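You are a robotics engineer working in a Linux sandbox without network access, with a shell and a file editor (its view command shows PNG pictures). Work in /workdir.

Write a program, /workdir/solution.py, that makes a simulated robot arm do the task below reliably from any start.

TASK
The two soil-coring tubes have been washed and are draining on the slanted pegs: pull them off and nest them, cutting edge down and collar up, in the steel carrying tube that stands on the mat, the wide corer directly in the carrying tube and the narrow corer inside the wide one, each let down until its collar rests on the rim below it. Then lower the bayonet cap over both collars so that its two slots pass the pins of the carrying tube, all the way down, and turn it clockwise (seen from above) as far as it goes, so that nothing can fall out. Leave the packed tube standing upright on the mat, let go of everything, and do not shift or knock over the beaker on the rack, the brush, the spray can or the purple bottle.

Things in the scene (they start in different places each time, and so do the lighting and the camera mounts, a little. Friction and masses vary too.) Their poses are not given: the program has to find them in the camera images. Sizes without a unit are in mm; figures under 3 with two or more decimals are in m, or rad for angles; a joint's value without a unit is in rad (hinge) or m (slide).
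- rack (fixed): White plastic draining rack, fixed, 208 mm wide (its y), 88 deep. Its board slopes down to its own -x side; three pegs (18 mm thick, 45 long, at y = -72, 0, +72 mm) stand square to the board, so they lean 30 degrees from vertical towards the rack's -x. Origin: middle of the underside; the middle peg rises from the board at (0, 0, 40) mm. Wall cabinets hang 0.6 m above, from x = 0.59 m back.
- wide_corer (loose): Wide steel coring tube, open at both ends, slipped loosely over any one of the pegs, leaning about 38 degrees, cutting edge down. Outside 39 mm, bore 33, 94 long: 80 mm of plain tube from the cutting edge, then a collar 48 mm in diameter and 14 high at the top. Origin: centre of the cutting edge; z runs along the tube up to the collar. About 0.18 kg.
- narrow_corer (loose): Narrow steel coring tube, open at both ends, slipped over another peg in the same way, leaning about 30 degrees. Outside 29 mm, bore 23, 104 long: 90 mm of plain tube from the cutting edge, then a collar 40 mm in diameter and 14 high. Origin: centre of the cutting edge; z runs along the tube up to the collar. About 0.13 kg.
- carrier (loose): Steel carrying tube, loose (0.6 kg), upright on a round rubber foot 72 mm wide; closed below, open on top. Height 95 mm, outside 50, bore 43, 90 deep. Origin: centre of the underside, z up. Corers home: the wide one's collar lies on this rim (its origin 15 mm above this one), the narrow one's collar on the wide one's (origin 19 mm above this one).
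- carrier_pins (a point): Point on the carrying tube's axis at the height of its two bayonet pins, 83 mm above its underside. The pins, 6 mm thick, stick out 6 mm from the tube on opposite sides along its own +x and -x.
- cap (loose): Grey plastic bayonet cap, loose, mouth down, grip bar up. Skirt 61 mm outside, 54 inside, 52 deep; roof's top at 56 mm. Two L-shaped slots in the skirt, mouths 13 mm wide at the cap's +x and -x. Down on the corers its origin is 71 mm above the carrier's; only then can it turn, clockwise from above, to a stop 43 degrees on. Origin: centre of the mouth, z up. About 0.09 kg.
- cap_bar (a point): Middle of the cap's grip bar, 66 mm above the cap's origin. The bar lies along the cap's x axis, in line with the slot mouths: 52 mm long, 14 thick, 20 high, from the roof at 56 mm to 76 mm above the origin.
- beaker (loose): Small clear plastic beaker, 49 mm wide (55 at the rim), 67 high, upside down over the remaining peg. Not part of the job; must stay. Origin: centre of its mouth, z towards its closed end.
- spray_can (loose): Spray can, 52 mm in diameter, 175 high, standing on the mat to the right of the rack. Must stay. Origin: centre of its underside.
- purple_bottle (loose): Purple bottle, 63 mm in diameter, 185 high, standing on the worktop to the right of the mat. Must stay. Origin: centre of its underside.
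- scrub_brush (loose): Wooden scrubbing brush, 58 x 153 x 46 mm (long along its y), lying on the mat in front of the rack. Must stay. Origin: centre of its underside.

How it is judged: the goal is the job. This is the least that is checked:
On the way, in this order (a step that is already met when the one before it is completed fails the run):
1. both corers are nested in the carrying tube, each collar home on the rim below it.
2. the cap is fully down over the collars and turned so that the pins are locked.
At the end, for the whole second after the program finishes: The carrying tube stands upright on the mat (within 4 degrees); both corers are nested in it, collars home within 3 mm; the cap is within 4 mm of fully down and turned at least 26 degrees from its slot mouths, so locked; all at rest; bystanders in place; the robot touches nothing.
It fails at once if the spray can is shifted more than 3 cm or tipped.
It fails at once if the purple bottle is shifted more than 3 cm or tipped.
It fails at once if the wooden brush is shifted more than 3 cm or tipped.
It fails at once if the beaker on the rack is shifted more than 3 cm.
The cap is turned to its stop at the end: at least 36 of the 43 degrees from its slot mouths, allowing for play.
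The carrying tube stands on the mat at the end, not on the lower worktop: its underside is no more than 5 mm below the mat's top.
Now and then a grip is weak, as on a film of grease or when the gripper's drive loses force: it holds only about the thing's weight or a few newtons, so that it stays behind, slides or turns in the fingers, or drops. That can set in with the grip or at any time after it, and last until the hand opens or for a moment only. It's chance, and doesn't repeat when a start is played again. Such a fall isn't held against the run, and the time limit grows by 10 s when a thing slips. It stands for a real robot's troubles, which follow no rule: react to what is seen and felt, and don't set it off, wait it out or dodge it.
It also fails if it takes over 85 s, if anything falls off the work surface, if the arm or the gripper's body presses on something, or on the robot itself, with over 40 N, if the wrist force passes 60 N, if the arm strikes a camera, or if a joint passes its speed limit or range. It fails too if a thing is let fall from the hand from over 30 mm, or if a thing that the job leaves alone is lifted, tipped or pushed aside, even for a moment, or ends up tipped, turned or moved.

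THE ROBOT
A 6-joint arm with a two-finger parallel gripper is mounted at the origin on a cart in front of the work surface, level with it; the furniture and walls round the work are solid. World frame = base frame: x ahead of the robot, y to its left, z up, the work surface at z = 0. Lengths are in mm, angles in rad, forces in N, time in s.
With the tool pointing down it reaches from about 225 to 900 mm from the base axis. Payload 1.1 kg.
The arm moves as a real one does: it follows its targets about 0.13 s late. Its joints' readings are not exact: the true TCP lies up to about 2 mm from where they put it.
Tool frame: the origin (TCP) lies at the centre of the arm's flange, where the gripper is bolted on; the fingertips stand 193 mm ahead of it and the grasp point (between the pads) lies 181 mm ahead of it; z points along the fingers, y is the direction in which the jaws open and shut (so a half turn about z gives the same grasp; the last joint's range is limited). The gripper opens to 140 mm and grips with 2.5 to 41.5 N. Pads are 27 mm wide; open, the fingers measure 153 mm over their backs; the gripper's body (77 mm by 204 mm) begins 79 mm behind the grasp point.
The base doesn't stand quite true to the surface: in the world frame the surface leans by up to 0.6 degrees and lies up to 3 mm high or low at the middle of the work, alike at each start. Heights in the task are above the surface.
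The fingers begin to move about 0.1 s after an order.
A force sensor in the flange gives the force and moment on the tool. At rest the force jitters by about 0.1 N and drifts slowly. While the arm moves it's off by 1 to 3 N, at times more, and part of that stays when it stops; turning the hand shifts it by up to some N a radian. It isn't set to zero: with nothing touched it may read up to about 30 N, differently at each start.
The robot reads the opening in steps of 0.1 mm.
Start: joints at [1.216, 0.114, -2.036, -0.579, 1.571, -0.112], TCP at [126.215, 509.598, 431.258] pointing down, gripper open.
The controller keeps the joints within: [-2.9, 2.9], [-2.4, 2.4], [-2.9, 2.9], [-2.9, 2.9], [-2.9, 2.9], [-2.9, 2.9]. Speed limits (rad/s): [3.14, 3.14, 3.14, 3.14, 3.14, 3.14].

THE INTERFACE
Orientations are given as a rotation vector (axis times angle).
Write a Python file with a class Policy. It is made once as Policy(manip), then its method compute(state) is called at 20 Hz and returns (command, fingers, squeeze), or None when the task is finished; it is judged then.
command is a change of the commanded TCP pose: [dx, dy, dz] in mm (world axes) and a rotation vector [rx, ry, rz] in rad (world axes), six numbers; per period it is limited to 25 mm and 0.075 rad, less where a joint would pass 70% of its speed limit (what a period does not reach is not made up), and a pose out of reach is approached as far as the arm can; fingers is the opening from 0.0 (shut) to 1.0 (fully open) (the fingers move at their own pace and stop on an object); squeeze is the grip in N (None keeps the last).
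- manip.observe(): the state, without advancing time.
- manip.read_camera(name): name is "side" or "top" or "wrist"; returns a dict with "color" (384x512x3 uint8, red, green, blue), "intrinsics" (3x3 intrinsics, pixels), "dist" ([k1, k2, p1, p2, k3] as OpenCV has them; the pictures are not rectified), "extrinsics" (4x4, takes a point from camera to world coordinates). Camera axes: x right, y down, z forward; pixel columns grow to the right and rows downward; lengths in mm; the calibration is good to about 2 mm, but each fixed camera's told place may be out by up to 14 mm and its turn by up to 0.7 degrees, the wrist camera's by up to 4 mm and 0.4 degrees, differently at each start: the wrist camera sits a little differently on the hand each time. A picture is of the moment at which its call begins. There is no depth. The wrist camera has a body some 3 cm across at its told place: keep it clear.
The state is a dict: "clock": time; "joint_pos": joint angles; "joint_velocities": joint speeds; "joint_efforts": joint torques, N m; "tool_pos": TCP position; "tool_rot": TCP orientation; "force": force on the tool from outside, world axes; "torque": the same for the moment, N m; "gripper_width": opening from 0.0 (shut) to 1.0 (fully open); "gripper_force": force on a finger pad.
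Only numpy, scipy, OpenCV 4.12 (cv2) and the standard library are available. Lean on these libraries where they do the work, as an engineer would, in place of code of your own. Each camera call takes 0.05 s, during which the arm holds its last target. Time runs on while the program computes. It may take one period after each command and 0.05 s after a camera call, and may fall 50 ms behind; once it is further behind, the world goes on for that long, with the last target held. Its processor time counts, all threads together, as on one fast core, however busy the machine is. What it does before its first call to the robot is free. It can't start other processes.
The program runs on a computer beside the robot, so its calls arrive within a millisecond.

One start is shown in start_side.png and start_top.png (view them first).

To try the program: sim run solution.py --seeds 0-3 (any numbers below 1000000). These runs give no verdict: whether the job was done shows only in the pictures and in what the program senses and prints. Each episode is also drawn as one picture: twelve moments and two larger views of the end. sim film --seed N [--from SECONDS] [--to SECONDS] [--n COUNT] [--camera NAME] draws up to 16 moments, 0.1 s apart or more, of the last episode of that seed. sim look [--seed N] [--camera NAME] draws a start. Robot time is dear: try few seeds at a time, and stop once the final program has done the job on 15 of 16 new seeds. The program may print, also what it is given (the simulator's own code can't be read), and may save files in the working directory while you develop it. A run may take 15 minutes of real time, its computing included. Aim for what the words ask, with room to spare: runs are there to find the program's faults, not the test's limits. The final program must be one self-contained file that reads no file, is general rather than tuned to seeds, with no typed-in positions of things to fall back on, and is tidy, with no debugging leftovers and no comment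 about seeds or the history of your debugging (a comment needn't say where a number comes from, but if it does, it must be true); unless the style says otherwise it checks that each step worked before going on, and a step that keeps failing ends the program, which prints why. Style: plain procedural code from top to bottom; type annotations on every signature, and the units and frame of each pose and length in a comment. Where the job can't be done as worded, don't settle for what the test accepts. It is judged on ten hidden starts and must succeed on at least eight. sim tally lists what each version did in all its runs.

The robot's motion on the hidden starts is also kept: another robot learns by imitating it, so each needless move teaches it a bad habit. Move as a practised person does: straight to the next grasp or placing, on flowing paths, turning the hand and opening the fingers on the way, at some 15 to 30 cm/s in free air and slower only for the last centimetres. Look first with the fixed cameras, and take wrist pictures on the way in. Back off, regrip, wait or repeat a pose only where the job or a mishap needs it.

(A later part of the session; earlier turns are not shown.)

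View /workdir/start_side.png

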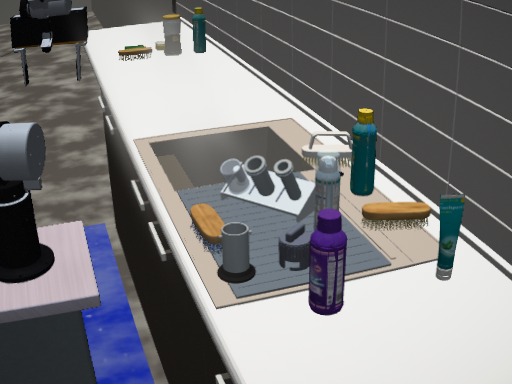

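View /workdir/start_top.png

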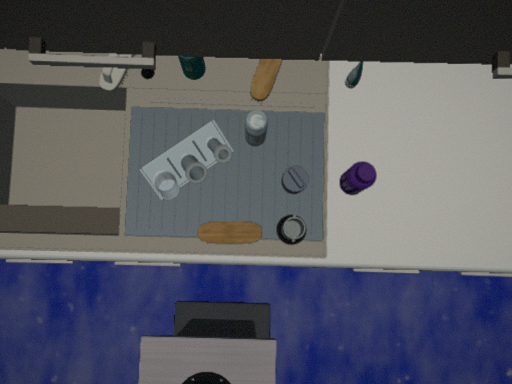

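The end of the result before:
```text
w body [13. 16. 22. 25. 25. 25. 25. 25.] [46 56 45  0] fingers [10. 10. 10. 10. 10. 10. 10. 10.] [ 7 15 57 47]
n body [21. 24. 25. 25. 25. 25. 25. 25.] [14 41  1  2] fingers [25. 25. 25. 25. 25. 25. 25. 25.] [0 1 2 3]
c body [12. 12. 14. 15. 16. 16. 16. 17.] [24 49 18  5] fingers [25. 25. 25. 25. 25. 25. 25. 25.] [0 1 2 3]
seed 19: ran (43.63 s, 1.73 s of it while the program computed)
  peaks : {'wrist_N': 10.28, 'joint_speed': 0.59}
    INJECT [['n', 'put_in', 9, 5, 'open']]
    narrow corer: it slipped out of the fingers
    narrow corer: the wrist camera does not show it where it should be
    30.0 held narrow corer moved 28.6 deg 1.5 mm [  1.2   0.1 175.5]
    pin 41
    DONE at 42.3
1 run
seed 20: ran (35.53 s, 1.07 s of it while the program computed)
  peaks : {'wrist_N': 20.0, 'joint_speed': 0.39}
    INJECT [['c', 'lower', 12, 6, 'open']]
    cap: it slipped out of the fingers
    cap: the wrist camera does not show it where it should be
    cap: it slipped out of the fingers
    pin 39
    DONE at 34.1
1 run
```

```bash
cd /workdir && python3 an.py phases 19 | sed -n '14,42p'; python3 an.py fits 19 14 36; cp d/a.png d/b.png; python3 an.py phases 20 | sed -n '20,60p'; python3 an.py fits 20 20 36
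```

View /workdir/d/b.png

View /workdir/d/a.png

```text
12.37 job/pack/pack/put_in/follow/command 36 ms [431.6 106.2 199.3] [ 17.5 -23.9   6.1] w 38.8
13.32 job/pack/pack/find_again/glide/follow/command 2 ms [ 504.6 -101.2  270.2] [ 4.8 -6.8 -4.6] w 29.2
14.12 job/pack/pack/find_again/pause/command 0 ms [ 512.8 -120.4  277. ] [ 3.6 -5.1 -5.7] w 56.7
14.42 job/pack/pack/find_again/follow/command 35 ms [ 511.6 -118.   276.9] [ 3.6 -5.1 -5.4] w 56.7
16.67 job/pack/pack/find_again/pause/command 0 ms [299.1 294.9 260. ] [ 0.   0.  44.6] w 56.7
16.97 job/pack/pack/pick/follow/command 602 ms [299.2 295.  259.9] [ 0.   0.  44.4] w 56.7
19.25 job/pack/pack/find_again/glide/follow/command 89 ms [378.5 327.4  96.3] [ -0.   0. -42.] w 58.1
19.47 job/pack/pack/find_again/pause/command 0 ms [378.5 327.4  94.4] [ -0.   0. -42.] w 58.1
19.77 job/pack/pack/find_again/follow/command 73 ms [377.2 327.7  95.2] [ -0.    0.  -41.4] w 58.1
22.12 job/pack/pack/find_again/pause/command 0 ms [152.4 391.4 260. ] [-0.  -0.  68.7] w 58.1
22.42 job/pack/pack/pick/follow/command 541 ms [152.7 391.1 260. ] [-0.   0.  68.6] w 58.1
26.11 job/pack/pack/pick/glide/follow/command 53 ms [484.6 -90.9  87.5] [-18.    0.2 -90.6] w 58.1
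26.96 job/pack/pack/pick/close_on/pause/command 0 ms [ 482.3 -114.2   24.9] [-18.5   0.8 -92.5] w 58.1
27.26 job/pack/pack/lift/stand_up/pause/command 0 ms [ 482.3 -114.2   24.9] [-18.5   0.8 -92.5] w 38.8
27.36 job/pack/pack/lift/stand_up/follow/command 0 ms [ 482.3 -114.1   25.6] [-18.5   0.8 -92.5] w 39.4
28.96 job/pack/pack/lift/stand_up/pause/command 0 ms [486.4 -17.6 115. ] [-18.5   0.8 -92.5] w 39.2
29.36 job/pack/pack/lift/glide/follow/command 2 ms [486.4 -17.6 116.3] [-18.5   0.8 -92.5] w 39.2
29.91 job/pack/pack/put_in/follow/command 74 ms [487.4 -20.4 214. ] [-18.8   0.2 -91.6] w 38.8
30.81 job/pack/pack/put_in/glide/follow/command 2 ms [ 532.  -147.7  266.3] [-31.9 -25.8 -55.6] w 38.8
31.51 job/pack/pack/put_in/lower/command 34 ms [ 545.2 -178.   233.8] [-34.9 -31.7 -47.5] w 38.8
33.26 job/pack/pack/release_corer/let_go/pause/command 0 ms [ 543.7 -174.7  133. ] [-34.9 -31.7 -47.5] w 38.8
33.41 job/pack/pack/release_corer/glide/follow/command 0 ms [ 543.1 -174.1  133.7] [-34.9 -31.7 -47.5] w 43.5
33.91 job/pack/pack/pick/follow/command 89 ms [ 501.5 -131.7  189.2] [-34.1 -30.9 -47. ] w 56.7
35.07 job/pack/pack/pick/glide/follow/command 29 ms [ 422.9 -192.4  136.9] [ -0.   0. -31.] w 32.0
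35.82 job/pack/pack/pick/close_on/pause/command 0 ms [ 417.1 -193.2   78.7] [ -0.    0.  -33.9] w 32.0
36.12 job/pack/pack/lift/glide/follow/command 1 ms [ 417.1 -193.2   79.8] [ -0.    0.  -33.9] w 13.9
36.62 job/pack/pack/put_in/follow/command 29 ms [ 421.2 -192.5  161.7] [ -0.   -0.  -33.1] w 13.9
37.27 job/pack/pack/put_in/glide/follow/command 26 ms [ 529.9 -173.   230.5] [ -0.1  -0.2 -11. ] w 13.9
37.87 job/pack/pack/put_in/lower/command 27 ms [ 541.  -173.4  207. ] [-0.1 -0.2 -8.6] w 13.9
14.47 measure_on_car n1 [ 542.4 -168.5  130.7] axis [0. 0.] yaw 0.0 d [-0.1 -0.   0. ] score 0.56
14.47 measure_on_car n1 [ 543.3 -168.5  140.6] axis [0. 0.] yaw 0.0 d [-0.7 -0.   0. ] score 0.56
14.47 measure        n1 [451.1 126.7 134.7] axis [-18.  -13.4] yaw 36.2 d [-0.6  0.3 -0. ] score 0.28
19.30 measure        n1 [373.9 324.7  27.6] axis [ 37.7 -52.1] yaw -51.0 d [-0.7 -0.   0.1] score 0.08
19.82 measure_on_car n1 [ 535.  -177.4  130.6] axis [0. 0.] yaw 0.0 d [0. 0. 0.] score 0.00
19.82 measure_on_car n1 [ 535.  -177.4  140.6] axis [0. 0.] yaw 0.0 d [0. 0. 0.] score 0.00
19.82 measure        n1 [373.6 320.   27.7] axis [ 41.3 -48.5] yaw -48.0 d [-0.  -0.7  0.2] score 0.08
26.16 measure        n1 [ 481.9 -119.5   27.4] axis [ -3.  -85.3] yaw -93.0 d [-0.1  0.5 -0.1] score 0.47
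26.51 measure        n2 [ 482.  -121.2   25.4] axis [ -2.4 -85.3] yaw -93.0 d [ 1.   0.3 -2. ] score 0.56
29.96 measure_held   n1 [  1.2   0.2 174.6] axis [16.3  0. ] yaw -92.4 d [0.  0.2 0.2] score 0.58
29.96 measure_held   n1 [  1.1   0.1 175.7] axis [47.9  0.2] yaw -91.5 d [-0.1  0.1 -0.7] score 0.96
29.96 measure_held   n1 [  1.2   0.1 175.5] axis [47.2  0.2] yaw -91.5 d [ 0.1  0.  -0.1] score 0.89
30.76 measure_held   n1 [  1.5   0.1 175.4] axis [47.1  0.2] yaw -91.5 d [ 0.3  0.  -0.2] score 0.96
30.76 measure_socket n1 [ 543.4 -176.7  102.6] axis [0. 0.] yaw 0.0 d [-0.   0.2 -0. ] score 0.70
31.56 measure_held   n1 [  1.7   0.2 175.2] axis [47.1  0.2] yaw -91.5 d [ 0.2  0.1 -0.1] score 0.86
31.56 measure_socket n1 [ 541.7 -171.7  102.6] axis [0. 0.] yaw 0.0 d [ 0.3  0.  -0. ] score 0.80
33.96 measure_on_car n1 [ 541.6 -171.6  130.4] axis [0. 0.] yaw 0.0 d [-0.1  0.1 -0.2] score 0.90
33.96 measure_on_car n1 [ 537.2 -168.3  140.4] axis [0. 0.] yaw 0.0 d [ 0.   0.4 -0.2] score 0.76
33.96 note_packed    n1 [ 540.4 -170.3  102.6] axis [0. 0.] yaw 0.0 d [ 0.7 -0.6 -0. ] score 0.89
33.96 measure_pins   n2 [ 539.3 -171.3  102.6] axis [0. 0.] yaw -8.7 d [-0. -0.  0.] score 0.51
35.12 measure        n1 [ 416.9 -193.2   63.6] axis [0. 0.] yaw -33.7 d [-0.  -0.1  0.1] score 0.88
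35.47 measure        n2 [ 417.1 -193.2   63.7] axis [0. 0.] yaw -33.9 d [ 0.2 -0.   0.1] score 0.91
18.34 job/pack/pack/pick/glide/follow/command 23 ms [ 406.6 -176.   140.8] [ 0.  -0.   6.4] w 32.0
19.14 job/pack/pack/pick/close_on/pause/command 0 ms [ 403.1 -180.    78.3] [-0.  -0.   8.3] w 32.0
19.44 job/pack/pack/lift/glide/follow/command 1 ms [ 403.1 -180.    79.4] [-0.  -0.   8.3] w 13.9
19.84 job/pack/pack/find_again/glide/follow/command 2 ms [ 403.1 -180.   135.3] [-0.  -0.   8.3] w 2.9
20.14 job/pack/pack/find_again/pause/command 0 ms [ 403.1 -180.   153.5] [-0.  -0.   8.3] w 29.0
20.44 job/pack/pack/pick/follow/command 114 ms [ 405.7 -180.9  156.3] [-0. -0.  9.] w 31.8
21.62 job/pack/pack/find_again/glide/follow/command 30 ms [ 520.8 -221.8  218. ] [-0.  -0.  42.6] w 32.0
21.82 job/pack/pack/find_again/pause/command 0 ms [ 520.8 -221.8  216. ] [-0.  -0.  42.6] w 32.0
22.12 job/pack/pack/find_again/follow/command 98 ms [ 519.3 -217.9  216.7] [-0. -0. 42.] w 32.0
23.55 job/pack/pack/find_again/pause/command 0 ms [418.   40.8 260. ] [0.  0.  5.6] w 32.0
23.85 job/pack/pack/pick/follow/command 262 ms [417.9  39.6 259.7] [-0.  -0.   5.6] w 32.0
25.22 job/pack/pack/pick/glide/follow/command 28 ms [ 404.  -174.1  137.5] [-0.  -0.   6.5] w 32.0
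26.02 job/pack/pack/pick/close_on/pause/command 0 ms [ 401.3 -178.7   78.4] [-0.  -0.   7.9] w 32.0
26.32 job/pack/pack/lift/glide/follow/command 0 ms [ 401.3 -178.7   79.5] [-0.  -0.   7.9] w 13.9
26.82 job/pack/pack/put_in/follow/command 27 ms [ 404.3 -179.8  161.1] [-0.  -0.   6.7] w 13.9
27.62 job/pack/pack/put_in/glide/follow/command 29 ms [ 512.9 -219.7  233. ] [ -0.2  -0.1 -36.9] w 13.9
28.27 job/pack/pack/put_in/lower/command 59 ms [ 529.8 -229.1  207.6] [ -0.9  -0.9 -41.1] w 13.9
29.42 job/pack/pack/find_again/glide/follow/command 1 ms [ 529.5 -228.8  158.5] [ -1.2  -1.2 -41.4] w 5.3
29.97 job/pack/pack/find_again/pause/command 0 ms [ 528.6 -228.   194.5] [ -1.2  -1.2 -41.4] w 31.8
30.27 job/pack/pack/pick/glide/follow/command 144 ms [ 529.7 -229.1  190.8] [ -0.6  -0.7 -41.7] w 31.8
31.10 job/pack/pack/pick/close_on/pause/command 0 ms [ 531.2 -230.4  149.6] [ -0.    0.  -42.2] w 32.0
31.40 job/pack/pack/lock/command 2 ms [ 531.2 -230.4  149.6] [ -0.    0.  -42.4] w 13.9
32.75 job/pack/pack/lock/pause/command 0 ms [ 530.9 -230.7  149.6] [  0.    0.  -90.6] w 13.9
32.85 job/pack/pack/release_cap/let_go/pause/command 0 ms [ 530.9 -230.7  149.6] [  0.    0.  -90.6] w 13.9
33.00 job/pack/pack/release_cap/glide/follow/command 3 ms [ 530.9 -230.7  150.7] [  0.    0.  -90.6] w 18.6
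34.00 job/pack/pack/release_cap/pause/command 0 ms [ 536.4 -269.8  198.7] [ 17.    2.4 -82. ] w 31.8
34.10  106 ms [ 536.4 -269.8  198.7] [ 17.    2.4 -82. ] w 31.8
20.49 measure_on_car n1 [ 520.8 -221.8  134.9] axis [0. 0.] yaw 42.6 d [-0.8 -0.6 -0. ] score 0.56
20.49 measure_on_car n1 [ 528.7 -223.   149.9] axis [0. 0.] yaw -112.6 d [-0.4 -0.2  0. ] score 0.43
21.68 measure        n1 [ 532.1 -215.   134.9] axis [0. 0.] yaw 42.3 d [ 0.3 -0.1  0. ] score 0.24
22.18 measure_on_car n1 [ 527.  -228.1  134.9] axis [0. 0.] yaw -4.6 d [ 0.2 -0.2 -0. ] score 0.28
22.18 measure_on_car n1 [ 528.7 -226.3  149.9] axis [0. 0.] yaw -4.0 d [ 0.4  0.  -0. ] score 0.29
22.18 measure        n1 [ 527.2 -229.8  134.9] axis [0. 0.] yaw 39.3 d [0.4 0.1 0. ] score 0.25
25.27 measure        n1 [ 400.9 -178.8   63.5] axis [0. 0.] yaw 8.1 d [-1.1 -0.3  0. ] score 0.81
25.62 measure        n2 [ 401.3 -178.7   63.4] axis [0. 0.] yaw 7.9 d [-0.6  0.1 -0.1] score 0.76
26.87 measure_held   n1 [  0.3   0.  197.2] axis [0.2 0.1] yaw -0.0 d [-0.  0. -0.] score 0.92
27.67 measure_held   n1 [  0.4   0.2 197.2] axis [0.2 0.1] yaw -0.0 d [0.1 0.1 0. ] score 0.78
27.67 measure_socket n1 [ 529.1 -230.   102.9] axis [0. 0.] yaw -40.6 d [ 1.2 -1.2 -0. ] score 0.71
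28.32 measure_held   n1 [  0.4   0.2 197.3] axis [0.3 0.1] yaw -0.2 d [ 0.1 -0.   0.1] score 0.59
28.32 measure_held   n1 [  0.   -0.  199.2] axis [0.3 0.1] yaw -0.4 d [-0.3 -0.2  0. ] score 0.61
28.32 measure_held   n1 [  0.2   0.2 199.2] axis [1.7 0.1] yaw -0.8 d [ 0.2  0.3 -0.1] score 0.71
28.32 measure_socket n1 [ 530.6 -229.5  102.9] axis [0. 0.] yaw -40.6 d [-0.4  0.5  0. ] score 0.80
30.32 measure_on_car n1 [ 530.8 -230.2  134.8] axis [0. 0.] yaw -41.8 d [ 0.2 -0.7 -0.1] score 0.71
30.32 measure_on_car n1 [ 532.1 -232.8  149.9] axis [0. 0.] yaw -39.7 d [ 0.  -0.3 -0.1] score 0.56
30.45 measure        n1 [ 530.8 -230.4  134.8] axis [0. 0.] yaw -42.0 d [ 0.  -0.2 -0.1] score 0.69
30.70 measure        n2 [ 531.2 -230.4  134.6] axis [0. 0.] yaw -42.2 d [-0.6 -0.  -0.2] score 0.70
34.15 measure_on_car n1 [ 531.1 -229.2  135. ] axis [0. 0.] yaw -89.3 d [ 0.3 -0.5  0.1] score 0.60
34.15 measure_on_car n1 [ 531.3 -234.9  149.9] axis [0. 0.] yaw -93.8 d [ 0.6 -0.1 -0. ] score 0.42
```

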